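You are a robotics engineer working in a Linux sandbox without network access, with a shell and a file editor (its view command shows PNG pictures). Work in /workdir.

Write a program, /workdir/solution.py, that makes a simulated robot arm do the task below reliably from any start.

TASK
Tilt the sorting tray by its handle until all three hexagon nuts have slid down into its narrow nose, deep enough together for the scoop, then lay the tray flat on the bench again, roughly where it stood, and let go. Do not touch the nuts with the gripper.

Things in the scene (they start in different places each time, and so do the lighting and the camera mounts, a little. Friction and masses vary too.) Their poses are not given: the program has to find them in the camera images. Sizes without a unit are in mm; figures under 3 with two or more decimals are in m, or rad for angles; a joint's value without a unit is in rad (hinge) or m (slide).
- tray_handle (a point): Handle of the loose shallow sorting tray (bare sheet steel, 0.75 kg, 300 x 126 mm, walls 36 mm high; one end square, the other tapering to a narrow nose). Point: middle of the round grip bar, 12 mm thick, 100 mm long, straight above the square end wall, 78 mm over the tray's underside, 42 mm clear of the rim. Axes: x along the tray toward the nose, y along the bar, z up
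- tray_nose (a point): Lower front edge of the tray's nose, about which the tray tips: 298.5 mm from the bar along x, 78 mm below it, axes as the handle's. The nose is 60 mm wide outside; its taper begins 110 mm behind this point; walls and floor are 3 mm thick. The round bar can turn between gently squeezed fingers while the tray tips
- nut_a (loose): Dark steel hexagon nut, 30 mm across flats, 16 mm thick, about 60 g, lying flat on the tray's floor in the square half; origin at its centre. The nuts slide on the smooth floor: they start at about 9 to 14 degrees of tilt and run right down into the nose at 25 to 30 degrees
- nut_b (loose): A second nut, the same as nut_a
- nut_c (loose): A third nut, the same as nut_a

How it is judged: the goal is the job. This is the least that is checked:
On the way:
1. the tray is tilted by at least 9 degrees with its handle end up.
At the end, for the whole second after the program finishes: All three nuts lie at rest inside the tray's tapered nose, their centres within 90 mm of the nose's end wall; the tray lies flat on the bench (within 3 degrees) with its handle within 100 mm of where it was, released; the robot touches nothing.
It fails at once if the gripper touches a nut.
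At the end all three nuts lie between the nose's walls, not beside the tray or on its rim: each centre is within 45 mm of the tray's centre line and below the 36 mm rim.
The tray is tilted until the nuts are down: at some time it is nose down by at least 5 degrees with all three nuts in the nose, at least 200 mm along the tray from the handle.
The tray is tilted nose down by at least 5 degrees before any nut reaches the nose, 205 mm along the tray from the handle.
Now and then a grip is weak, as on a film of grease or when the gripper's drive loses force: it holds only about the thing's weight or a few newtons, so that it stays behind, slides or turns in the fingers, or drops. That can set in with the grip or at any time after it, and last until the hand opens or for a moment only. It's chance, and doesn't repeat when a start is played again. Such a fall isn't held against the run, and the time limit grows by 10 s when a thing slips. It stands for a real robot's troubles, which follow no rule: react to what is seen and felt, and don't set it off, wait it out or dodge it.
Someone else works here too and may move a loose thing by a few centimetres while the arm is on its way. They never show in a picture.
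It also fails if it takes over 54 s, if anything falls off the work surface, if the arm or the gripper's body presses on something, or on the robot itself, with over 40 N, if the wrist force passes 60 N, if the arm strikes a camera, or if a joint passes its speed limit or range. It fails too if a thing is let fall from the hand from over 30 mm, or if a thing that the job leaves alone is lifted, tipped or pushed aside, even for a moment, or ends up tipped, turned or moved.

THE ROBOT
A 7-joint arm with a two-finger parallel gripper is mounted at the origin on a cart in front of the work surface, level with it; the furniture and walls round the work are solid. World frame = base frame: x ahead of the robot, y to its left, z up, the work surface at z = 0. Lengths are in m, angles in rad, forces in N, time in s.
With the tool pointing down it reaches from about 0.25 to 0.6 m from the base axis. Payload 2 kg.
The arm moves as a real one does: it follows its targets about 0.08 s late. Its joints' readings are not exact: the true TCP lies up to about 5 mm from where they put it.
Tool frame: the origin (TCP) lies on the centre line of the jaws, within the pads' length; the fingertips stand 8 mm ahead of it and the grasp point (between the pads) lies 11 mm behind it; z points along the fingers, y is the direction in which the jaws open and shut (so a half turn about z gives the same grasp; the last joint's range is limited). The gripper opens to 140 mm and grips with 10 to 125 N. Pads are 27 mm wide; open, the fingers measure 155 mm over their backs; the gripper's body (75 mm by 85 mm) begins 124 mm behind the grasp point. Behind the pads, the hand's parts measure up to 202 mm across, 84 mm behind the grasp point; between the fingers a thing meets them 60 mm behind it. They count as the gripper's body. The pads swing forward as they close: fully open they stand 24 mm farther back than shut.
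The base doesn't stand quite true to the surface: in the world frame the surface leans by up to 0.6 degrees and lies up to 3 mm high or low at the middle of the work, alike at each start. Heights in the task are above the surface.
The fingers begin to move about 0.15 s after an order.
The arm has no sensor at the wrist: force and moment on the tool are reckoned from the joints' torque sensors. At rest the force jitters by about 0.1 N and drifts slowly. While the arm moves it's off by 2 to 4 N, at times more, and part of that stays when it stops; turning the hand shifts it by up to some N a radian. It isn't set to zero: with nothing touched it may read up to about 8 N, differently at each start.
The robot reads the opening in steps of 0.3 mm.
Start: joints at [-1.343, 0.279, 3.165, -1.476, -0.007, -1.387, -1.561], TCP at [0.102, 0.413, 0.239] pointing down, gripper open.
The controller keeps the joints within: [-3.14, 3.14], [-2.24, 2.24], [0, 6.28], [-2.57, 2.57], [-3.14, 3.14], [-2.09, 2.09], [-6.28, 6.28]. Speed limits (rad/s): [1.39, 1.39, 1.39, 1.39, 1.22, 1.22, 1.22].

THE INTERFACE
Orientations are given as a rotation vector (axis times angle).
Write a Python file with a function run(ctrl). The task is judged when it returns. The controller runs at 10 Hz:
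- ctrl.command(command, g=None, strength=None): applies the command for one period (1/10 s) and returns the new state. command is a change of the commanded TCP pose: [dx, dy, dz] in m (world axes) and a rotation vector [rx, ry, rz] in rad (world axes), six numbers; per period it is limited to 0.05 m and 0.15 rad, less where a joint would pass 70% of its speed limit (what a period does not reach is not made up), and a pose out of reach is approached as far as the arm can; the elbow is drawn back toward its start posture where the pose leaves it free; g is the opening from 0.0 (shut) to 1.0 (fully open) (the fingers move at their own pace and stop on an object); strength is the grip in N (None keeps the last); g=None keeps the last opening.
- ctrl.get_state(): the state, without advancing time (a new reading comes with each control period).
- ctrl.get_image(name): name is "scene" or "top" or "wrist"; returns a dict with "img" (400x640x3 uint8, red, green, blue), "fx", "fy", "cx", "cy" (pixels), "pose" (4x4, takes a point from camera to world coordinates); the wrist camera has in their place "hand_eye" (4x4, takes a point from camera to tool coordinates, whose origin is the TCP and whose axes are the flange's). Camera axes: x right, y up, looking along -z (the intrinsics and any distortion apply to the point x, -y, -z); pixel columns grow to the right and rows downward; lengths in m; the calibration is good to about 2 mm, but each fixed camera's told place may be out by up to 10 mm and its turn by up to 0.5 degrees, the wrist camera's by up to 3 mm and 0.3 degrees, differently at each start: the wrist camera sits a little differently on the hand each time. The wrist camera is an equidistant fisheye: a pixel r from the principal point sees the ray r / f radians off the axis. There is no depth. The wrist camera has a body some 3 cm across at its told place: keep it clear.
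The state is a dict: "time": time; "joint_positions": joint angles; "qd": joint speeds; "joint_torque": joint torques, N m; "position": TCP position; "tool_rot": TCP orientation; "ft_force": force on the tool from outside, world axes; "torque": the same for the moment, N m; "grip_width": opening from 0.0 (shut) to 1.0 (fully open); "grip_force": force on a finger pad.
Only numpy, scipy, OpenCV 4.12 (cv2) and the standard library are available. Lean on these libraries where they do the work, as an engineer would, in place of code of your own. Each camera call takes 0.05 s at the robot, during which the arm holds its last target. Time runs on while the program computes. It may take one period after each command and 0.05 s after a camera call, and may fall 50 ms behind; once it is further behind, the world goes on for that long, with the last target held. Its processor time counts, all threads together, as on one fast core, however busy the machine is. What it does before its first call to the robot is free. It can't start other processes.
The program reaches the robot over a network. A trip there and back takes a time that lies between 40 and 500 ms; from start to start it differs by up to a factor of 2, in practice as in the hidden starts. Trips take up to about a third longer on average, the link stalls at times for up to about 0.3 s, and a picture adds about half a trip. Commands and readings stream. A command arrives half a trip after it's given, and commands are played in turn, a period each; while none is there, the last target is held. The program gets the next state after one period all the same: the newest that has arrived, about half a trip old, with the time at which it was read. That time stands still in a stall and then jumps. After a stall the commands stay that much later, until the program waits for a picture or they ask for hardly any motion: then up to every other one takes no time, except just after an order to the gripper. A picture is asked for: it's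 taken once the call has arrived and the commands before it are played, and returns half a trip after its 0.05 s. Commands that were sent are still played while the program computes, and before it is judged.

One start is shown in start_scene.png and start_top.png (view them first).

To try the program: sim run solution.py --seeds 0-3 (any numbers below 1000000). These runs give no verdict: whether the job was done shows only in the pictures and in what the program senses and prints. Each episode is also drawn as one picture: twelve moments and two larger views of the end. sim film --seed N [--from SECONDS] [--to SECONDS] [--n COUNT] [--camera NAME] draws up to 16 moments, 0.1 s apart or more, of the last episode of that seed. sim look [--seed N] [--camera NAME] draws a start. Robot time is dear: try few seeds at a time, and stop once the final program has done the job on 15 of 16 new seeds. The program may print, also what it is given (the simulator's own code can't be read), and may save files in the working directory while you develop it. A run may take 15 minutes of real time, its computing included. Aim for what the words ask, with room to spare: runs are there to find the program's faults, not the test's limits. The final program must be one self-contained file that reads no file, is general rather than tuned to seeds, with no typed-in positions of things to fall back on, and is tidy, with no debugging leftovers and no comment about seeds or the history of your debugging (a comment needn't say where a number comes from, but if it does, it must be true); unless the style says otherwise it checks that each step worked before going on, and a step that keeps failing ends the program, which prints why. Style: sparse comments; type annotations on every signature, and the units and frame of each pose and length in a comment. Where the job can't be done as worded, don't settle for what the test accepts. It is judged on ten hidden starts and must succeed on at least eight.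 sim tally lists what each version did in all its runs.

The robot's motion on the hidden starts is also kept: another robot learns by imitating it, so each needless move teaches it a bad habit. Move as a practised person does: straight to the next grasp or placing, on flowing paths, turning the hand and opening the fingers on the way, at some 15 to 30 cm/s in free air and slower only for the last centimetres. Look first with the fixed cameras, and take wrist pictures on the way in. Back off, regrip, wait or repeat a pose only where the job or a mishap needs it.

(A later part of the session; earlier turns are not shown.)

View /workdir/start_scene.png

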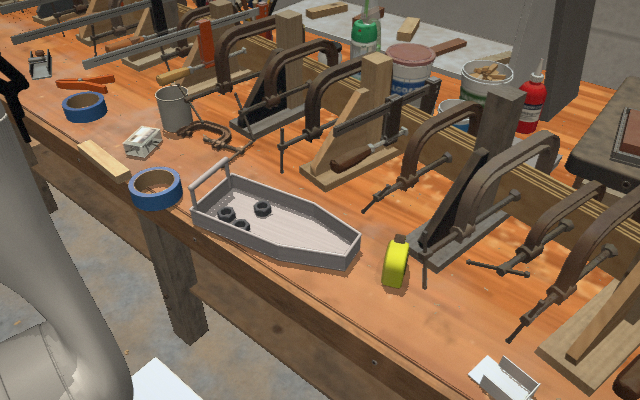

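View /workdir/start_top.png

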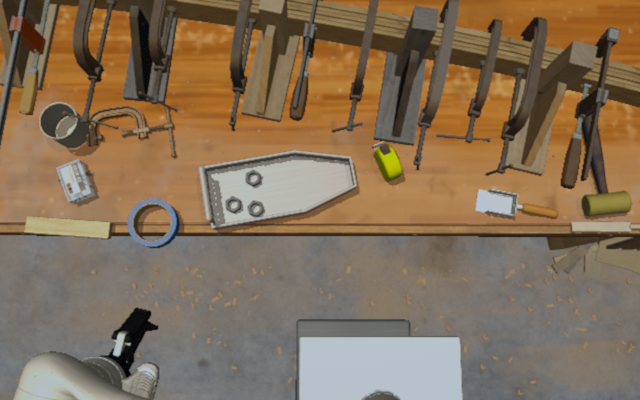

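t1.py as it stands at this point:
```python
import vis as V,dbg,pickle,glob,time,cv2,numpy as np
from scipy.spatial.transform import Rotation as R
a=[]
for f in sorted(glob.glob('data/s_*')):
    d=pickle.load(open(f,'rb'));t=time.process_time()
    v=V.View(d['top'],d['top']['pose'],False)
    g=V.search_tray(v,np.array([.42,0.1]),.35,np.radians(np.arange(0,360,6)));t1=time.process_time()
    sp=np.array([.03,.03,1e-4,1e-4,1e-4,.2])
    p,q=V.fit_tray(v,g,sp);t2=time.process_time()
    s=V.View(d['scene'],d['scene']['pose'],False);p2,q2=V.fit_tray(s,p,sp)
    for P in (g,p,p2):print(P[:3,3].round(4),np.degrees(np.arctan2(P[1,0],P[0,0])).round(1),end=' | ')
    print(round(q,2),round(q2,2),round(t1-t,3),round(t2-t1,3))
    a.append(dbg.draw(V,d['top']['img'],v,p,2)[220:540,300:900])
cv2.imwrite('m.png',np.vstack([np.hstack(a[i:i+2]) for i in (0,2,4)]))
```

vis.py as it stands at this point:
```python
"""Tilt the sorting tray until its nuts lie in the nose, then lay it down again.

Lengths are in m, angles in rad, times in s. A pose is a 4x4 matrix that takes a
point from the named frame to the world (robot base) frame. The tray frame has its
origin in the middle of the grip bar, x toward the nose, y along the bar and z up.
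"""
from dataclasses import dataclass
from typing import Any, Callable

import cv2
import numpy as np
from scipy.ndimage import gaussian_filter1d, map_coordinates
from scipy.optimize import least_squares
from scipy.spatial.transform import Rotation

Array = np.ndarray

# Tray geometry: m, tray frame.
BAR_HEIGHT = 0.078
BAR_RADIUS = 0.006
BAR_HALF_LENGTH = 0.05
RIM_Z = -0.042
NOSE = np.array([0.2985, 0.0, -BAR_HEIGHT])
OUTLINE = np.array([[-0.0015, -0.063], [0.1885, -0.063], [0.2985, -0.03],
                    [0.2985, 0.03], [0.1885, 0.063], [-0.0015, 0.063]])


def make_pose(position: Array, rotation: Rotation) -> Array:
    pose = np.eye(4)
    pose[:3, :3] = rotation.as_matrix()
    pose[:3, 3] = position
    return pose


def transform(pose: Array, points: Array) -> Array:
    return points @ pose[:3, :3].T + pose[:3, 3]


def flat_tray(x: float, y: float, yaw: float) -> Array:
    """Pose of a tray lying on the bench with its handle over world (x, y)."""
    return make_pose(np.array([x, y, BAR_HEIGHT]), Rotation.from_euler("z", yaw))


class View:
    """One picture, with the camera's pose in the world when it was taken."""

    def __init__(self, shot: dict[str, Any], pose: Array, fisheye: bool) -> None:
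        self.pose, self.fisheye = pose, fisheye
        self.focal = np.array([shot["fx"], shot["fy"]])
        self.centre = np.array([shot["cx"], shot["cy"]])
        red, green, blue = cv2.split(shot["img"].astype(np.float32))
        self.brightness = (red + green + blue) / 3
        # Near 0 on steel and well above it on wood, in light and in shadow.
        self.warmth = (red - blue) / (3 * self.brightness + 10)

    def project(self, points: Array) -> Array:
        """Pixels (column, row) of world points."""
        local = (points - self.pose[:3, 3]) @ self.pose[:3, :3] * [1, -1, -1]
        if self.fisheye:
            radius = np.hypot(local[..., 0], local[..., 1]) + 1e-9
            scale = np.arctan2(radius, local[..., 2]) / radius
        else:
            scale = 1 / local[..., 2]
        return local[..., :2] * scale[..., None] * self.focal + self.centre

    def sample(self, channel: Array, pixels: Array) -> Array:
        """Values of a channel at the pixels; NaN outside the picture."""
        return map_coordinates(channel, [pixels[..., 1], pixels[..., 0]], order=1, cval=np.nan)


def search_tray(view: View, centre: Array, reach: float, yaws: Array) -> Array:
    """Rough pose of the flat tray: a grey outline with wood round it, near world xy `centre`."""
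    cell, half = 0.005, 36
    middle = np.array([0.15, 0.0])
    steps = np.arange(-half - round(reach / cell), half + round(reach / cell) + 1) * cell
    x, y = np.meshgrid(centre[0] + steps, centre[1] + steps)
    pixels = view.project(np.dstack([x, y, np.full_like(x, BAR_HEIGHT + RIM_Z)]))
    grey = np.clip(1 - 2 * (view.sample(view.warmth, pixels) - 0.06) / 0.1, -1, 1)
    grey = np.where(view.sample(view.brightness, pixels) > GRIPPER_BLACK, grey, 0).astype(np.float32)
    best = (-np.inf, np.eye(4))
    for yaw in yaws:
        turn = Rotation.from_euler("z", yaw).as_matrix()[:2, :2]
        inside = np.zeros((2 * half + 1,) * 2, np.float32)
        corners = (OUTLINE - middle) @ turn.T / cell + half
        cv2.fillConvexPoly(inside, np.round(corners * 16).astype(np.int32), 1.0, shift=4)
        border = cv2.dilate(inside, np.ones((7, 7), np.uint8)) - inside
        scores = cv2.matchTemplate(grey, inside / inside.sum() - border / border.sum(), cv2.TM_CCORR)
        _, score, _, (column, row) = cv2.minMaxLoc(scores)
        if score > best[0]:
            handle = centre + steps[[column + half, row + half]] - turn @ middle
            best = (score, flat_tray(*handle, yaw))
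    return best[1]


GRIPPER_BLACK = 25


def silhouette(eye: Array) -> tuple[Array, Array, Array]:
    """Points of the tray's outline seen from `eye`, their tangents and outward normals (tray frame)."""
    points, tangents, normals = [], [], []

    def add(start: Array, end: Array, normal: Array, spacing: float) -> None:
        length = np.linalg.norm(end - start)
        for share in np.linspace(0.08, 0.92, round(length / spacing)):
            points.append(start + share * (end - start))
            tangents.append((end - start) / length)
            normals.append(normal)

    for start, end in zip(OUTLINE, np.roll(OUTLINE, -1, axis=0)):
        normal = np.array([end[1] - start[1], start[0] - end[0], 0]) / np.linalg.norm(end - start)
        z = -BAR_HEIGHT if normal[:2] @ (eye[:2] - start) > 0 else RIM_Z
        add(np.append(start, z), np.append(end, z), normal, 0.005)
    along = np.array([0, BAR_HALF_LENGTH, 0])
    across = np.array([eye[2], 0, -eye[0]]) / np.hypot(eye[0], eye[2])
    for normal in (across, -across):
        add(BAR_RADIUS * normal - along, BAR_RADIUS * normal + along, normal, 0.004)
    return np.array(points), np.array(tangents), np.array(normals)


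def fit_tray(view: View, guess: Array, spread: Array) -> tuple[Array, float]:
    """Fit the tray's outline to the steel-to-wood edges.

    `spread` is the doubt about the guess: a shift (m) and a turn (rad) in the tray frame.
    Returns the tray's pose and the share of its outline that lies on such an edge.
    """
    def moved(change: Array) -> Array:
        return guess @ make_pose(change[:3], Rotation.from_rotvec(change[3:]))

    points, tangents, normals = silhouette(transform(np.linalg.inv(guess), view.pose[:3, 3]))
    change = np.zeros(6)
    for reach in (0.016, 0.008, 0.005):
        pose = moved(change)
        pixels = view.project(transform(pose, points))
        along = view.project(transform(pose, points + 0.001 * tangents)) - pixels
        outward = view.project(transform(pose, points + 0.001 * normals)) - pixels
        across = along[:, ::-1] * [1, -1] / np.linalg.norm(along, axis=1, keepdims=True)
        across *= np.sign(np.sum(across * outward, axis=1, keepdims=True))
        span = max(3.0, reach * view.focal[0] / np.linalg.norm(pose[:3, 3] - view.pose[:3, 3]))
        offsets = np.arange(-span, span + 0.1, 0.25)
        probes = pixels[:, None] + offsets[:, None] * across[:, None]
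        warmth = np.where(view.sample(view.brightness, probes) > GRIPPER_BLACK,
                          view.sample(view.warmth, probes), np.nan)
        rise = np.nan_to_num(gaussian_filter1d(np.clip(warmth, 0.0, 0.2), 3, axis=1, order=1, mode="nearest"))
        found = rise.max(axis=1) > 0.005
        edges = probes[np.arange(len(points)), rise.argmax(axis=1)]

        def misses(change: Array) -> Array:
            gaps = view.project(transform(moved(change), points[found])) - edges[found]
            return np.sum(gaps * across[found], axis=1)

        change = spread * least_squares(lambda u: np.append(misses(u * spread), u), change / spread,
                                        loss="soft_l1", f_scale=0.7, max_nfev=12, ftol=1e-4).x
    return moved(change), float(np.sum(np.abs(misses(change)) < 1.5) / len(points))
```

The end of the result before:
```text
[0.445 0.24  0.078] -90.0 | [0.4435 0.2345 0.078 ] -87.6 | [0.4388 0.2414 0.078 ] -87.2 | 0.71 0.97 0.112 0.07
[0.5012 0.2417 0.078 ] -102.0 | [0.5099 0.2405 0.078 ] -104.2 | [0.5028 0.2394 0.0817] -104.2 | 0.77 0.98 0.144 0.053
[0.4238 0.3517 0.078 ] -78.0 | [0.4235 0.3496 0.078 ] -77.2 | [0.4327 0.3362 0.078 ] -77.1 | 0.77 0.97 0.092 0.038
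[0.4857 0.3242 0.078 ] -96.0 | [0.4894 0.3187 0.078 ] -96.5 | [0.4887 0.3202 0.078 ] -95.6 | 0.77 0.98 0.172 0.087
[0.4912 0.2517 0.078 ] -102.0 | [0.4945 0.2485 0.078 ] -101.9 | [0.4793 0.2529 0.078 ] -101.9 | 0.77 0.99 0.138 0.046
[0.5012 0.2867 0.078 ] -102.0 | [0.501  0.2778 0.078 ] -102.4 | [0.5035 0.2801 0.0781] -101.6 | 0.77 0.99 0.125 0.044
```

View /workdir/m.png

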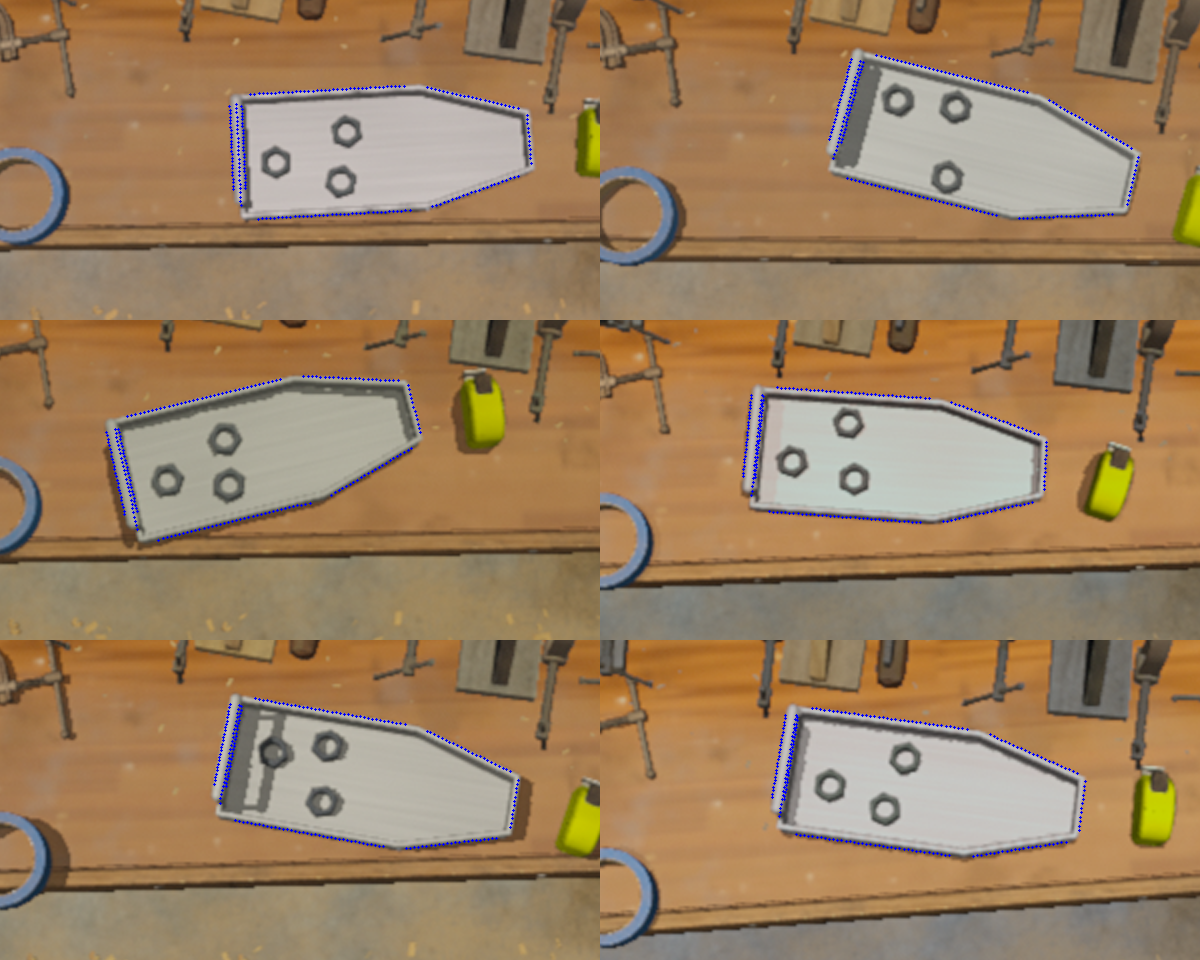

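```bash
cd /workdir; python3 - <<'E'
s=open('vis.py').read()
s=s.replace('''        change = spread * least_squares(lambda u: np.append(misses(u * spread), u), change / spread,
                                        loss="soft_l1", f_scale=0.7, max_nfev=12, ftol=1e-4).x
''','''        # arcsinh keeps stray edges from outweighing the rest.
        change = spread * least_squares(lambda u: np.append(np.arcsinh(misses(u * spread)), u),
                                        change / spread, max_nfev=10, ftol=1e-3).x
''')
open('vis.py','w').write(s)
E
python3 t1.py
cat vis.py > p1.py; cat >> p1.py <<'E'

import pickle,hashlib
def run(ctrl):
    log=[];shots=[]
    def tcp():
        s=ctrl.get_state();return make_pose(s['position'],Rotation.from_rotvec(s['tool_rot']))
    cur=[tcp()]
    def step(P,g=None,st=None):
        c=cur[0]
        s=ctrl.command(np.r_[P[:3,3]-c[:3,3],Rotation.from_matrix(P[:3,:3]@c[:3,:3].T).as_rotvec()],g,st);cur[0]=P
        log.append((P,s))
    def ease(n):
        u=np.arange(1,n+1)/n;return (1-np.cos(np.pi*u))/2
    def move(P,n,g=None):
        A=cur[0];rv=Rotation.from_matrix(P[:3,:3]@A[:3,:3].T).as_rotvec()
        for u in ease(n): step(make_pose(A[:3,3]+u*(P[:3,3]-A[:3,3]),Rotation.from_rotvec(u*rv)*Rotation.from_matrix(A[:3,:3])),g)
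    def look(tag,n='wrist'):
        sh=ctrl.get_image(n);P=tcp();shots.append((tag,n,sh,P,ctrl.get_state()))
        print(tag,ctrl.get_state()['time'],(P[:3,3]-cur[0][:3,3]).round(4))
        return View(sh,P@sh['hand_eye'] if n=='wrist' else sh['pose'],n=='wrist')
    def show(p,q): print(p[:3,3].round(4),Rotation.from_matrix(p[:3,:3]).as_euler('ZYX',degrees=True).round(1),q)
    v=look('top','top')
    T,q=fit_tray(v,search_tray(v,np.array([.42,.1]),.35,np.radians(np.arange(0,360,8))),np.array([.03,.03,1e-4,1e-4,1e-4,.2]));show(T,q)
    G=np.array([[0,1,0,0],[1,0,0,0],[0,0,-1,-.011],[0,0,0,1.]])
    up=np.eye(4);up[2,3]=.05
    move(up@T@G,22,.5)
    v=look('hover')
    yaw=np.arctan2(T[1,0],T[0,0])
    T,q=fit_tray(v,search_tray(v,transform(T,np.array([.15,0,0]))[:2],.08,yaw+np.radians(np.arange(-24,25,4))),np.array([.03,.03,.004,.005,.005,.2]));show(T,q)
    T=make_pose(T[:3,3],Rotation.from_euler('z',np.arctan2(T[1,0],T[0,0])))
    move(T@G,8)
    v=look('down');show(*fit_tray(v,T,np.array([.03,.03,.004,.005,.005,.2])))
    for i in range(12): step(cur[0],0.,30)
    v=look('closed');show(*fit_tray(v,T,np.array([.03,.03,.004,.005,.005,.2])))
    def tilt(a):
        r=Rotation.from_euler('y',a);return T@make_pose(NOSE-r.apply(NOSE),r)
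    A=np.radians(30)
    for u in ease(24): step(tilt(A*u)@G)
    v=look('tilted');show(*fit_tray(v,tilt(A),np.array([.01,.01,.01,.03,.1,.1])));show(tilt(A),0)
    look('t','top');look('t','scene')
    for u in ease(20): step(tilt(A*(1-u))@G)
    for i in range(3): step(cur[0])
    for i in range(8): step(cur[0],.4)
    move(up@T@G,7)
    v=look('end');show(*fit_tray(v,T,np.array([.03,.03,.004,.005,.005,.2])))
    pickle.dump((log,shots),open('data/p_%s.pkl'%hashlib.md5(shots[0][2]['img'].tobytes()).hexdigest()[:6],'wb'))
E
time sim run p1.py --seeds 0-1; ls -t data pics
```

```text
[0.445 0.24  0.078] -90.0 | [0.4435 0.2343 0.078 ] -87.6 | [0.4388 0.2414 0.078 ] -87.2 | 0.75 0.97 0.131 0.044
[0.5012 0.2417 0.078 ] -102.0 | [0.5099 0.2404 0.078 ] -104.2 | [0.5057 0.2428 0.0781] -104.2 | 0.77 0.89 0.133 0.045
[0.4238 0.3517 0.078 ] -78.0 | [0.4235 0.3496 0.078 ] -77.2 | [0.4327 0.3363 0.078 ] -77.1 | 0.77 0.97 0.12 0.039
[0.4857 0.3242 0.078 ] -96.0 | [0.4894 0.3187 0.078 ] -96.5 | [0.4887 0.3202 0.078 ] -95.6 | 0.77 0.98 0.123 0.041
[0.4912 0.2517 0.078 ] -102.0 | [0.4945 0.2485 0.078 ] -101.9 | [0.4793 0.253  0.078 ] -101.9 | 0.77 0.99 0.129 0.046
[0.5012 0.2867 0.078 ] -102.0 | [0.501  0.2778 0.078 ] -102.4 | [0.5035 0.2802 0.078 ] -101.6 | 0.77 0.99 0.11 0.059
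seed 0: ran (13.54 s, 0.07 s of it while the program computed)
  peaks (forces smoothed over 0.04 s; joint_speed as a share of its limit): {'wrist_N': 6.13, 'joint_speed': 0.47}
  printed:
    top 0.1583 [-0.  0.  0.]
    [0.5099 0.2404 0.078 ] [-104.2   -0.    -0. ] 0.7655502392344498
    hover 2.5917 [ 0.0002 -0.0006 -0.0003]
    [0.5011 0.2421 0.085 ] [-1.04e+02  4.00e-01  1.00e-01] 0.6602870813397129
    down 3.6833 [-0.0003  0.     -0.0003]
    [0.4992 0.2424 0.0848] [-103.6    0.7   -0. ] 0.6555023923444976
    closed 5.0917 [ 0.0001 -0.0004  0.0001]
    [0.5    0.2429 0.0864] [-1.037e+02  6.000e-01  1.000e-01] 0.5885167464114832
    tilted 7.7167 [-0.0011 -0.0015 -0.0028]
    [0.4802 0.1625 0.2256] [-103.7   31.1   -1.3] 0.5885167464114832
    [0.4819 0.1654 0.2238] [-104.   30.    0.] 0
    t 7.9167 [-0.0012 -0.0014 -0.0029]
    t 8.1417 [-0.0012 -0.0013 -0.0029]
    end 12.1917 [0.0004 0.0002 0.0005]
    [0.4993 0.2421 0.0894] [-103.9    0.7   -0. ] 0.6602870813397129
seed 1: ran (13.12 s)
  peaks (forces smoothed over 0.04 s; joint_speed as a share of its limit): {'wrist_N': 5.86, 'joint_speed': 0.42}
  printed:
    top 0.1333 [0. 0. 0.]
    [0.4234 0.3496 0.078 ] [-77.2  -0.   -0. ] 0.7655502392344498
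    hover 2.5167 [ 0.0002 -0.0004 -0.0002]
    [0.4275 0.3348 0.0833] [-77.2   0.5  -0.1] 0.7703349282296651
    down 3.4917 [-0.0001 -0.0003 -0.0002]
    [0.4265 0.3345 0.0832] [-76.8   0.7  -0.1] 0.6555023923444976
    closed 4.875 [0.     0.0004 0.0003]
    [0.427  0.3337 0.0845] [-76.9   0.6  -0. ] 0.5789473684210527
    tilted 7.4583 [-0.0003 -0.0012 -0.002 ]
    [0.447  0.2508 0.2272] [-76.6  32.   -2.3] 0.6363636363636364
    [0.445  0.2578 0.2221] [-77.2  30.   -0. ] 0
    t 7.6333 [-0.0003 -0.0012 -0.0021]
    t 7.8083 [-0.0004 -0.0011 -0.0021]
    end 11.7833 [0.0003 0.0003 0.0004]
    [0.4266 0.3316 0.0879] [-77.    0.9  -0.1] 0.6602870813397129
seed 0 drawn, picture: /workdir/pics/film_8_0.png
seed 1 drawn, picture: /workdir/pics/film_8_1.png
2 run
pics:
film_8_1.png
film_8_0.png
look_6.png
look_5.png
look_4.png
look_3.png
look_2.png
look_1.png

data:
p_58afc5.pkl
p_868636.pkl
s_a14cdd.pkl
s_f4046f.pkl
s_c96579.pkl
s_45c102.pkl
s_868636.pkl
s_58afc5.pkl

real	1m37.266s
user	0m0.067s
sys	0m0.031s
```

```bash
cd /workdir; cat > t2.py <<'E'
import pickle,glob,cv2,numpy as np
np.set_printoptions(suppress=True,linewidth=200)
rows=[]
for f in sorted(glob.glob('data/p_*')):
    log,shots=pickle.load(open(f,'rb'))
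    rows.append([shots[i][2]['img'][...,::-1] for i in (1,3,4,5,6,7)])
cv2.imwrite('m.png',np.vstack([np.hstack(r[i:i+3]) for r in rows for i in (0,3)]))
for P,s in log: print(round(s['time'],2),P[:3,3].round(4),s['position'].round(4),s['ft_force'].round(1),round(s['grip_width']*140,1),round(s['grip_force'],1))
E
python3 t2.py
```

View /workdir/m.png

View /workdir/pics/film_8_0.png

```text
0.23 [0.1034 0.4123 0.2386] [0.1018 0.4126 0.2392] [-0.2 -2.9 -0.7] 140.1 0.0
0.33 [0.1083 0.4114 0.2367] [0.1022 0.4126 0.239 ] [-0.2 -2.4 -0.5] 140.1 0.0
0.43 [0.1163 0.4098 0.2337] [0.1048 0.4121 0.238 ] [-0.9 -1.6 -0.8] 128.0 0.0
0.53 [0.1273 0.4076 0.2295] [0.1106 0.411  0.2358] [-1.4 -2.3 -0.1] 103.0 0.0
0.63 [0.1411 0.4049 0.2243] [0.1196 0.4093 0.2324] [-0.1 -2.3 -0.5] 78.0 0.0
0.73 [0.1573 0.4017 0.2181] [0.1315 0.407  0.2278] [-2.2 -2.4 -1.4] 69.9 0.0
0.83 [0.1757 0.3981 0.2111] [0.146  0.4042 0.2223] [-0.8 -1.4 -0.8] 69.9 0.0
0.93 [0.1958 0.3942 0.2035] [0.163  0.4009 0.2159] [-2.1 -1.1 -0.5] 69.9 0.0
1.03 [0.2173 0.39   0.1953] [0.182  0.3972 0.2087] [-1.6 -3.1  0.9] 69.9 0.0
1.13 [0.2397 0.3856 0.1868] [0.2026 0.3932 0.2009] [-0.5 -2.4 -0.2] 69.9 0.0
1.23 [0.2626 0.3811 0.1781] [0.2244 0.3889 0.1926] [-2.3 -2.   0.2] 69.9 0.0
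1.33 [0.2855 0.3766 0.1694] [0.2471 0.3844 0.1841] [-1.9 -3.5  0.9] 69.9 0.0
1.43 [0.3079 0.3722 0.1609] [0.27   0.3799 0.1754] [-2.9 -2.3 -0.5] 69.9 0.0
1.53 [0.3294 0.368  0.1527] [0.2928 0.3754 0.1667] [-2.2 -2.  -0.2] 69.9 0.0
1.63 [0.3495 0.3641 0.1451] [0.315  0.371  0.1583] [-2.8 -2.5 -0.3] 69.9 0.0
1.73 [0.3679 0.3605 0.1381] [0.3361 0.3668 0.1503] [-3.5 -2.4 -0.2] 69.9 0.0
1.83 [0.3841 0.3573 0.1319] [0.3557 0.3629 0.1428] [-5.4 -3.3 -0.9] 69.9 0.0
1.93 [0.3979 0.3546 0.1267] [0.3734 0.3593 0.136 ] [-3.1 -3.  -0.3] 69.9 0.0
2.03 [0.4089 0.3524 0.1225] [0.3889 0.3561 0.1301] [-3.3 -1.8 -0.2] 69.9 0.0
2.13 [0.4169 0.3509 0.1195] [0.4017 0.3536 0.1252] [-4.7 -3.1 -1.4] 69.9 0.0
2.23 [0.4218 0.3499 0.1176] [0.4117 0.3516 0.1213] [-3.9 -2.9 -1.4] 69.9 0.0
2.33 [0.4234 0.3496 0.117 ] [0.4188 0.3501 0.1186] [-4.8 -2.2 -1.4] 69.9 0.0
2.62 [0.4236 0.349  0.1153] [0.4237 0.3493 0.1168] [-5.3 -1.2 -1.6] 69.9 0.0
2.72 [0.424  0.3474 0.1105] [0.4236 0.3493 0.1162] [-5.4 -0.9 -1.5] 69.9 0.0
2.82 [0.4247 0.345  0.1032] [0.4239 0.3486 0.1134] [-5.3 -0.8 -1.3] 69.9 0.0
2.92 [0.4254 0.3422 0.0946] [0.4244 0.3468 0.1078] [-5.7 -1.5 -1.2] 69.9 0.0
3.02 [0.4262 0.3394 0.0861] [0.4251 0.3441 0.0999] [-5.2 -1.8  0.1] 69.9 0.0
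3.12 [0.4269 0.337  0.0788] [0.4258 0.3412 0.0913] [-4.6 -1.5 -0.4] 69.9 0.0
3.22 [0.4273 0.3354 0.074 ] [0.4265 0.3384 0.0831] [-4.3 -1.8 -0.1] 69.9 0.0
3.32 [0.4275 0.3348 0.0723] [0.4269 0.3361 0.0767] [-4.8 -2.1 -0.3] 69.9 0.0
3.59 [0.4275 0.3348 0.0723] [0.4274 0.3346 0.072 ] [-4.6 -1.4 -0.2] 69.9 0.0
3.69 [0.4275 0.3348 0.0723] [0.4274 0.3347 0.0721] [-4.7 -1.6 -0.4] 69.9 0.0
3.79 [0.4275 0.3348 0.0723] [0.4274 0.3348 0.0723] [-4.7 -1.3 -0.8] 55.9 0.0
3.89 [0.4275 0.3348 0.0723] [0.4275 0.3349 0.0723] [-4.7 -1.3 -0.7] 30.9 0.0
3.99 [0.4275 0.3348 0.0723] [0.4274 0.3353 0.0725] [-3.  0. -3.] 9.7 31.4
4.09 [0.4275 0.3348 0.0723] [0.4275 0.3352 0.0725] [-5.3 -1.  -0.7] 9.7 31.7
4.19 [0.4275 0.3348 0.0723] [0.4275 0.3353 0.0726] [-5.3 -1.1 -0.7] 9.7 31.7
4.29 [0.4275 0.3348 0.0723] [0.4275 0.3353 0.0725] [-5.3 -1.1 -0.7] 9.7 31.7
4.39 [0.4275 0.3348 0.0723] [0.4275 0.3353 0.0725] [-5.4 -1.1 -0.7] 9.7 31.7
4.49 [0.4275 0.3348 0.0723] [0.4275 0.3352 0.0725] [-5.3 -1.1 -0.8] 9.7 31.7
4.59 [0.4275 0.3348 0.0723] [0.4275 0.3353 0.0725] [-5.4 -1.1 -0.8] 9.7 31.7
4.69 [0.4275 0.3348 0.0723] [0.4275 0.3352 0.0725] [-5.4 -1.1 -0.7] 9.7 31.7
4.97 [0.4275 0.3347 0.0729] [0.4275 0.3352 0.0725] [-5.4 -1.2 -0.7] 9.7 31.7
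5.08 [0.4276 0.3342 0.0749] [0.4275 0.3352 0.0726] [-4.9 -0.6 -2.8] 9.7 31.6
5.17 [0.4278 0.3335 0.0782] [0.4267 0.3348 0.0728] [-5.2 -0.1 -5.5] 9.7 31.3
5.28 [0.428  0.3324 0.0827] [0.4261 0.3339 0.0743] [-4.6  0.2 -5.9] 9.7 31.3
5.38 [0.4284 0.3309 0.0883] [0.4262 0.333  0.0778] [-4.8 -0.3 -5.5] 9.7 31.3
5.47 [0.4288 0.329  0.0949] [0.4265 0.3319 0.0822] [-5.  -1.4 -5.4] 9.7 31.3
5.58 [0.4293 0.3266 0.1024] [0.4269 0.3302 0.0883] [-4.6 -1.4 -5.7] 9.7 31.3
5.67 [0.43   0.3238 0.1106] [0.4274 0.3282 0.0951] [-5.3 -0.9 -6. ] 9.7 31.3
5.78 [0.4307 0.3205 0.1194] [0.4279 0.3257 0.1028] [-4.7 -2.  -5.7] 9.7 31.3
5.88 [0.4316 0.3168 0.1286] [0.4286 0.3227 0.1112] [-5.  -2.  -6.6] 9.7 31.3
5.97 [0.4325 0.3126 0.1379] [0.4295 0.3192 0.1202] [-6.3 -1.6 -6.5] 9.7 31.3
6.08 [0.4336 0.308  0.1472] [0.4305 0.3153 0.1294] [-4.  -1.8 -6.2] 9.7 31.3
6.17 [0.4347 0.3031 0.1564] [0.4315 0.3109 0.1388] [-5.4 -2.  -7.2] 9.7 31.3
6.28 [0.4359 0.298  0.1653] [0.4326 0.3062 0.1481] [-5.6 -1.7 -7.7] 9.7 31.3
6.38 [0.437  0.2928 0.1736] [0.4339 0.3013 0.1572] [-5.7 -2.2 -7.7] 9.7 31.3
6.47 [0.4382 0.2877 0.1814] [0.4351 0.2962 0.166 ] [-3.4 -1.9 -7.9] 9.7 31.3
6.58 [0.4393 0.2827 0.1884] [0.4363 0.291  0.1742] [-2.9 -1.1 -7.7] 9.7 31.3
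6.67 [0.4404 0.278  0.1947] [0.4376 0.2859 0.1819] [-3.6 -1.5 -6.4] 9.7 31.3
6.78 [0.4414 0.2738 0.2001] [0.4388 0.2809 0.1887] [-3.8 -2.2 -6.3] 9.7 31.4
6.88 [0.4422 0.2701 0.2045] [0.44   0.2763 0.1947] [-2.3 -3.8 -8.7] 9.7 31.3
6.97 [0.4429 0.2672 0.208 ] [0.4413 0.2714 0.1995] [-2.2 -2.6 -7. ] 9.7 31.4
7.08 [0.4434 0.265  0.2105] [0.4421 0.2679 0.2036] [-2.7 -4.  -7.5] 9.7 31.4
7.17 [0.4437 0.2636 0.212 ] [0.4428 0.2652 0.2068] [-3.8 -3.9 -7.6] 9.7 31.4
7.27 [0.4438 0.2632 0.2125] [0.4433 0.2634 0.2088] [-4.1 -4.2 -7.4] 9.7 31.4
7.91 [0.4437 0.2638 0.2118] [0.4434 0.262  0.2104] [-4.3 -4.2 -7.2] 9.7 31.4
8.01 [0.4432 0.2658 0.2096] [0.4434 0.2623 0.2101] [-4.  -4.4 -6.9] 9.7 31.4
8.11 [0.4425 0.2689 0.206 ] [0.4432 0.2634 0.2088] [-4.  -4.4 -6.1] 9.7 31.4
8.21 [0.4416 0.273  0.201 ] [0.4427 0.2657 0.2061] [-3.7 -3.8 -5.9] 9.7 31.4
8.31 [0.4404 0.278  0.1947] [0.4419 0.2692 0.2019] [-4.2 -4.8 -6. ] 9.7 31.4
8.41 [0.4391 0.2837 0.1871] [0.4409 0.2737 0.1963] [-4.3 -3.8 -6.3] 9.7 31.4
8.51 [0.4377 0.2897 0.1784] [0.4396 0.2789 0.1895] [-4.2 -4.2 -6. ] 9.7 31.4
8.61 [0.4363 0.296  0.1687] [0.4383 0.2843 0.182 ] [-4.5 -3.5 -5.8] 9.7 31.4
8.71 [0.4349 0.3021 0.1582] [0.437  0.2902 0.173 ] [-4.1 -4.3 -5.7] 9.7 31.4
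8.81 [0.4336 0.308  0.1472] [0.4354 0.2964 0.1631] [-4.1 -3.5 -5.5] 9.7 31.4
8.91 [0.4323 0.3135 0.136 ] [0.434  0.3024 0.1525] [-4.7 -4.6 -5.3] 9.7 31.4
9.01 [0.4312 0.3183 0.1249] [0.4326 0.3082 0.1414] [-3.2 -3.9 -6.7] 9.7 31.3
9.11 [0.4303 0.3226 0.1141] [0.4314 0.3133 0.1301] [-4.1 -5.4 -5.5] 9.7 31.3
9.21 [0.4294 0.3261 0.104 ] [0.4302 0.318  0.1191] [-3.6 -4.2 -4.2] 9.7 31.3
9.31 [0.4288 0.329  0.0949] [0.4292 0.3221 0.1085] [-4.2 -2.3 -5.5] 9.7 31.3
9.41 [0.4283 0.3312 0.0871] [0.4284 0.3254 0.0988] [-4.3 -3.2 -5.7] 9.7 31.3
9.51 [0.4279 0.3329 0.0807] [0.4277 0.3281 0.0901] [-3.4 -3.8 -4.4] 9.7 31.3
9.61 [0.4277 0.334  0.0761] [0.4272 0.3302 0.0827] [-3.7 -3.  -3.9] 9.7 31.3
9.71 [0.4275 0.3346 0.0732] [0.4268 0.3316 0.0768] [-3.3 -2.5 -3.9] 9.7 31.3
9.81 [0.4275 0.3348 0.0723] [0.4266 0.3326 0.0727] [-5.1 -3.2 -3.5] 9.7 31.4
9.91 [0.4275 0.3348 0.0723] [0.4273 0.3335 0.0725] [-6.7 -4.7  3.7] 9.7 32.0
10.01 [0.4275 0.3348 0.0723] [0.4275 0.3337 0.0725] [-6.7 -4.8  2.2] 9.7 31.9
10.11 [0.4275 0.3348 0.0723] [0.4275 0.3337 0.0725] [-6.7 -4.5  1.7] 9.7 31.9
10.21 [0.4275 0.3348 0.0723] [0.4275 0.3337 0.0725] [-6.5 -4.5  1.5] 9.7 31.9
10.31 [0.4275 0.3348 0.0723] [0.4276 0.3337 0.0725] [-6.5 -4.5  1.4] 9.7 31.9
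10.41 [0.4275 0.3348 0.0723] [0.4276 0.334  0.0723] [-5.5 -2.9 -0.2] 21.8 0.0
10.51 [0.4275 0.3348 0.0723] [0.4275 0.3347 0.0723] [-5.1 -2.4  0.3] 46.8 0.0
10.61 [0.4275 0.3348 0.0723] [0.4275 0.3348 0.0723] [-5.1 -2.4 -0.1] 55.9 0.0
10.71 [0.4275 0.3348 0.0723] [0.4275 0.3349 0.0723] [-5.1 -2.5 -0.1] 55.9 0.0
10.81 [0.4275 0.3348 0.0723] [0.4274 0.3348 0.0722] [-5.1 -2.5 -0. ] 55.9 0.0
10.91 [0.4275 0.3348 0.0723] [0.4275 0.3348 0.0723] [-5.  -2.5 -0. ] 55.9 0.0
11.01 [0.4275 0.3348 0.0747] [0.4274 0.3348 0.0723] [-5.1 -2.5 -0. ] 55.9 0.0
11.11 [0.4275 0.3348 0.0817] [0.4274 0.3347 0.073 ] [-5.  -2.3 -0.9] 55.9 0.0
11.21 [0.4275 0.3348 0.0917] [0.4272 0.3346 0.0768] [-5.  -3.1 -1.2] 55.9 0.0
11.31 [0.4275 0.3348 0.1028] [0.4271 0.3346 0.0845] [-4.6 -3.6 -1.8] 55.9 0.0
11.41 [0.4275 0.3348 0.1128] [0.4272 0.3347 0.095 ] [-4.  -2.7 -0.8] 55.9 0.0
11.51 [0.4275 0.3348 0.1198] [0.4274 0.3349 0.1059] [-3.1 -3.2 -0.9] 55.9 0.0
11.61 [0.4275 0.3348 0.1223] [0.4276 0.335  0.1152] [-3.8 -2.5 -1.2] 55.9 0.0
```

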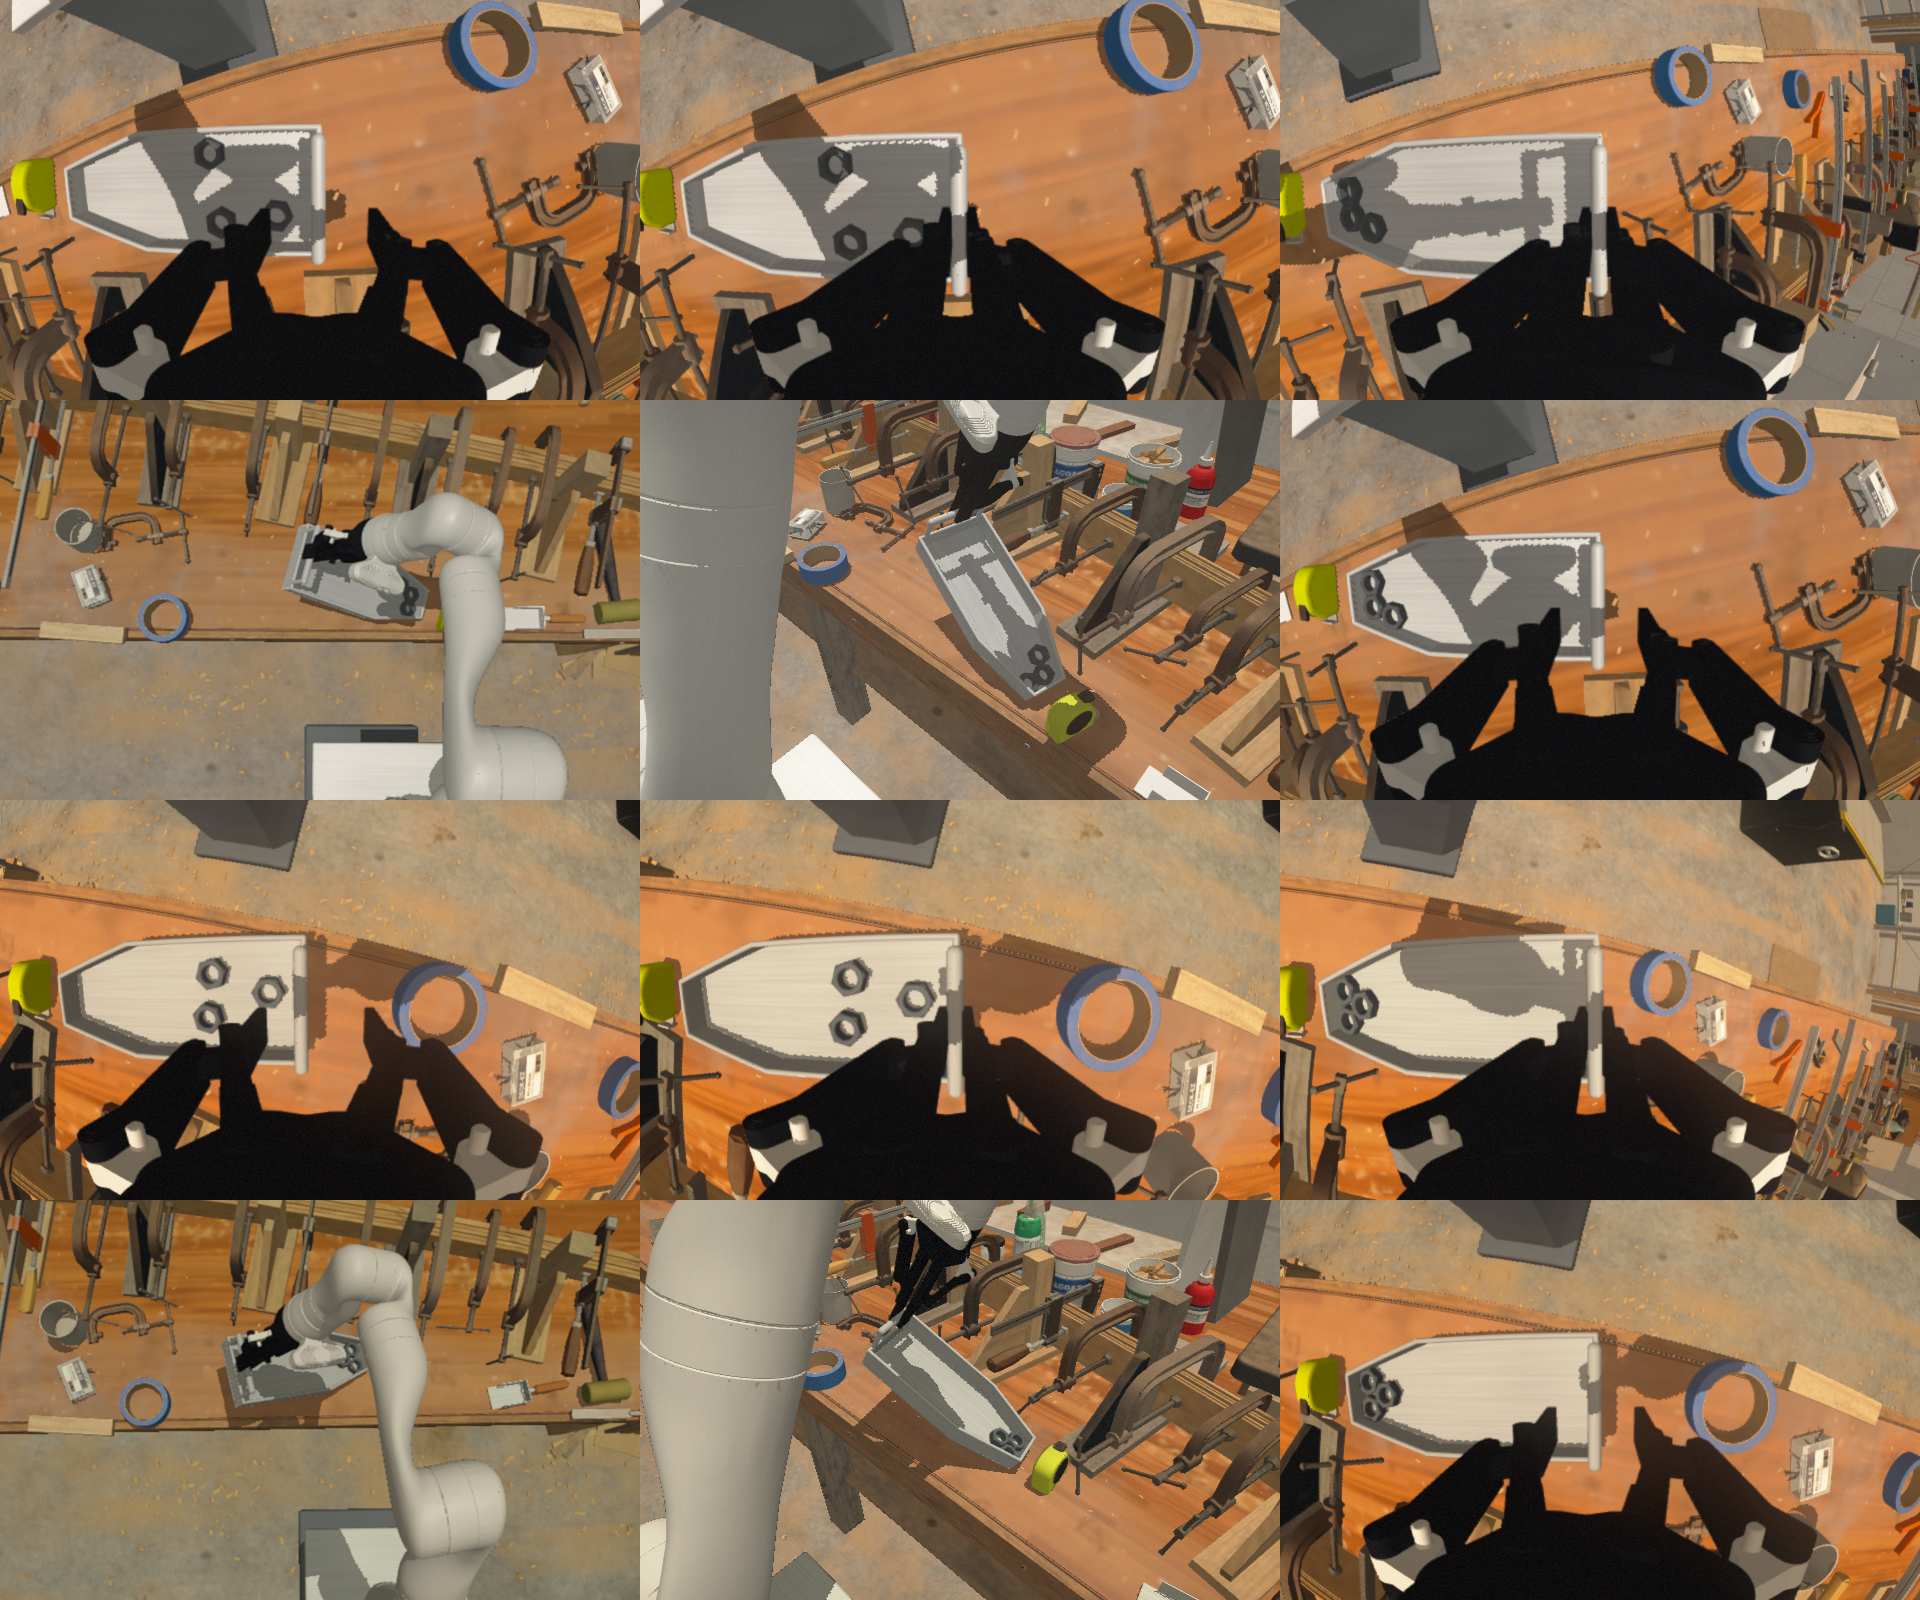

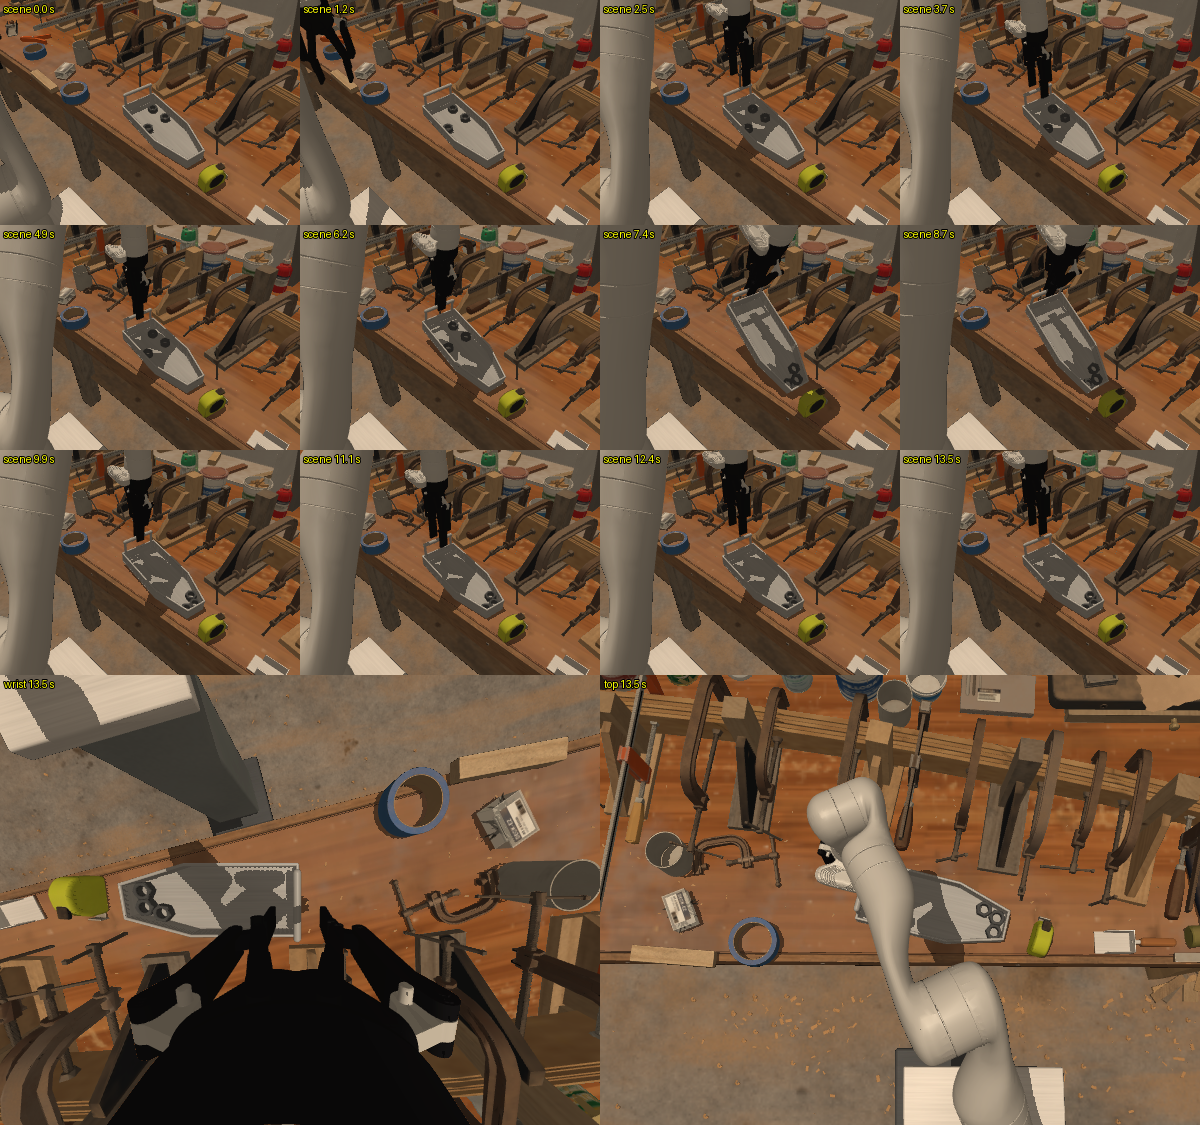

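```bash
cd /workdir; cat > t3.py <<'E'
import vis as V,dbg,pickle,glob,cv2,numpy as np
from scipy.spatial.transform import Rotation as R
G=np.array([[0,1,0,0],[1,0,0,0],[0,0,-1,-.011],[0,0,0,1.]])
a=[];b=[]
for f in sorted(glob.glob('data/p_*')):
    log,shots=pickle.load(open(f,'rb'))
    for i in (3,4,7):
        _,_,sh,P,_=shots[i];v=V.View(sh,P@sh['hand_eye'],True)
        g=P@np.linalg.inv(G)
        if i==7:g[2,3]-=.05
        p,q=V.fit_tray(v,g,np.array([.01,.01,.01,.03,.1,.1]))
        x,y=np.meshgrid(np.arange(-.01,.31,.0005),np.arange(.07,-.07,-.0005))
        px=v.project(V.transform(p,np.dstack([x,y,x*0-.059]))).astype('f')
        b.append(cv2.remap(sh['img'][...,::-1].copy(),px[...,0],px[...,1],cv2.INTER_CUBIC))
        if i==3:a.append(dbg.draw(V,sh['img'],v,p,3)[360:920,60:1020])
cv2.imwrite('m.png',np.vstack([np.hstack(a),np.hstack(b[:3])[:,:1920],np.hstack(b[3:])[:,:1920]]))
E
python3 t3.py
```

View /workdir/m.png

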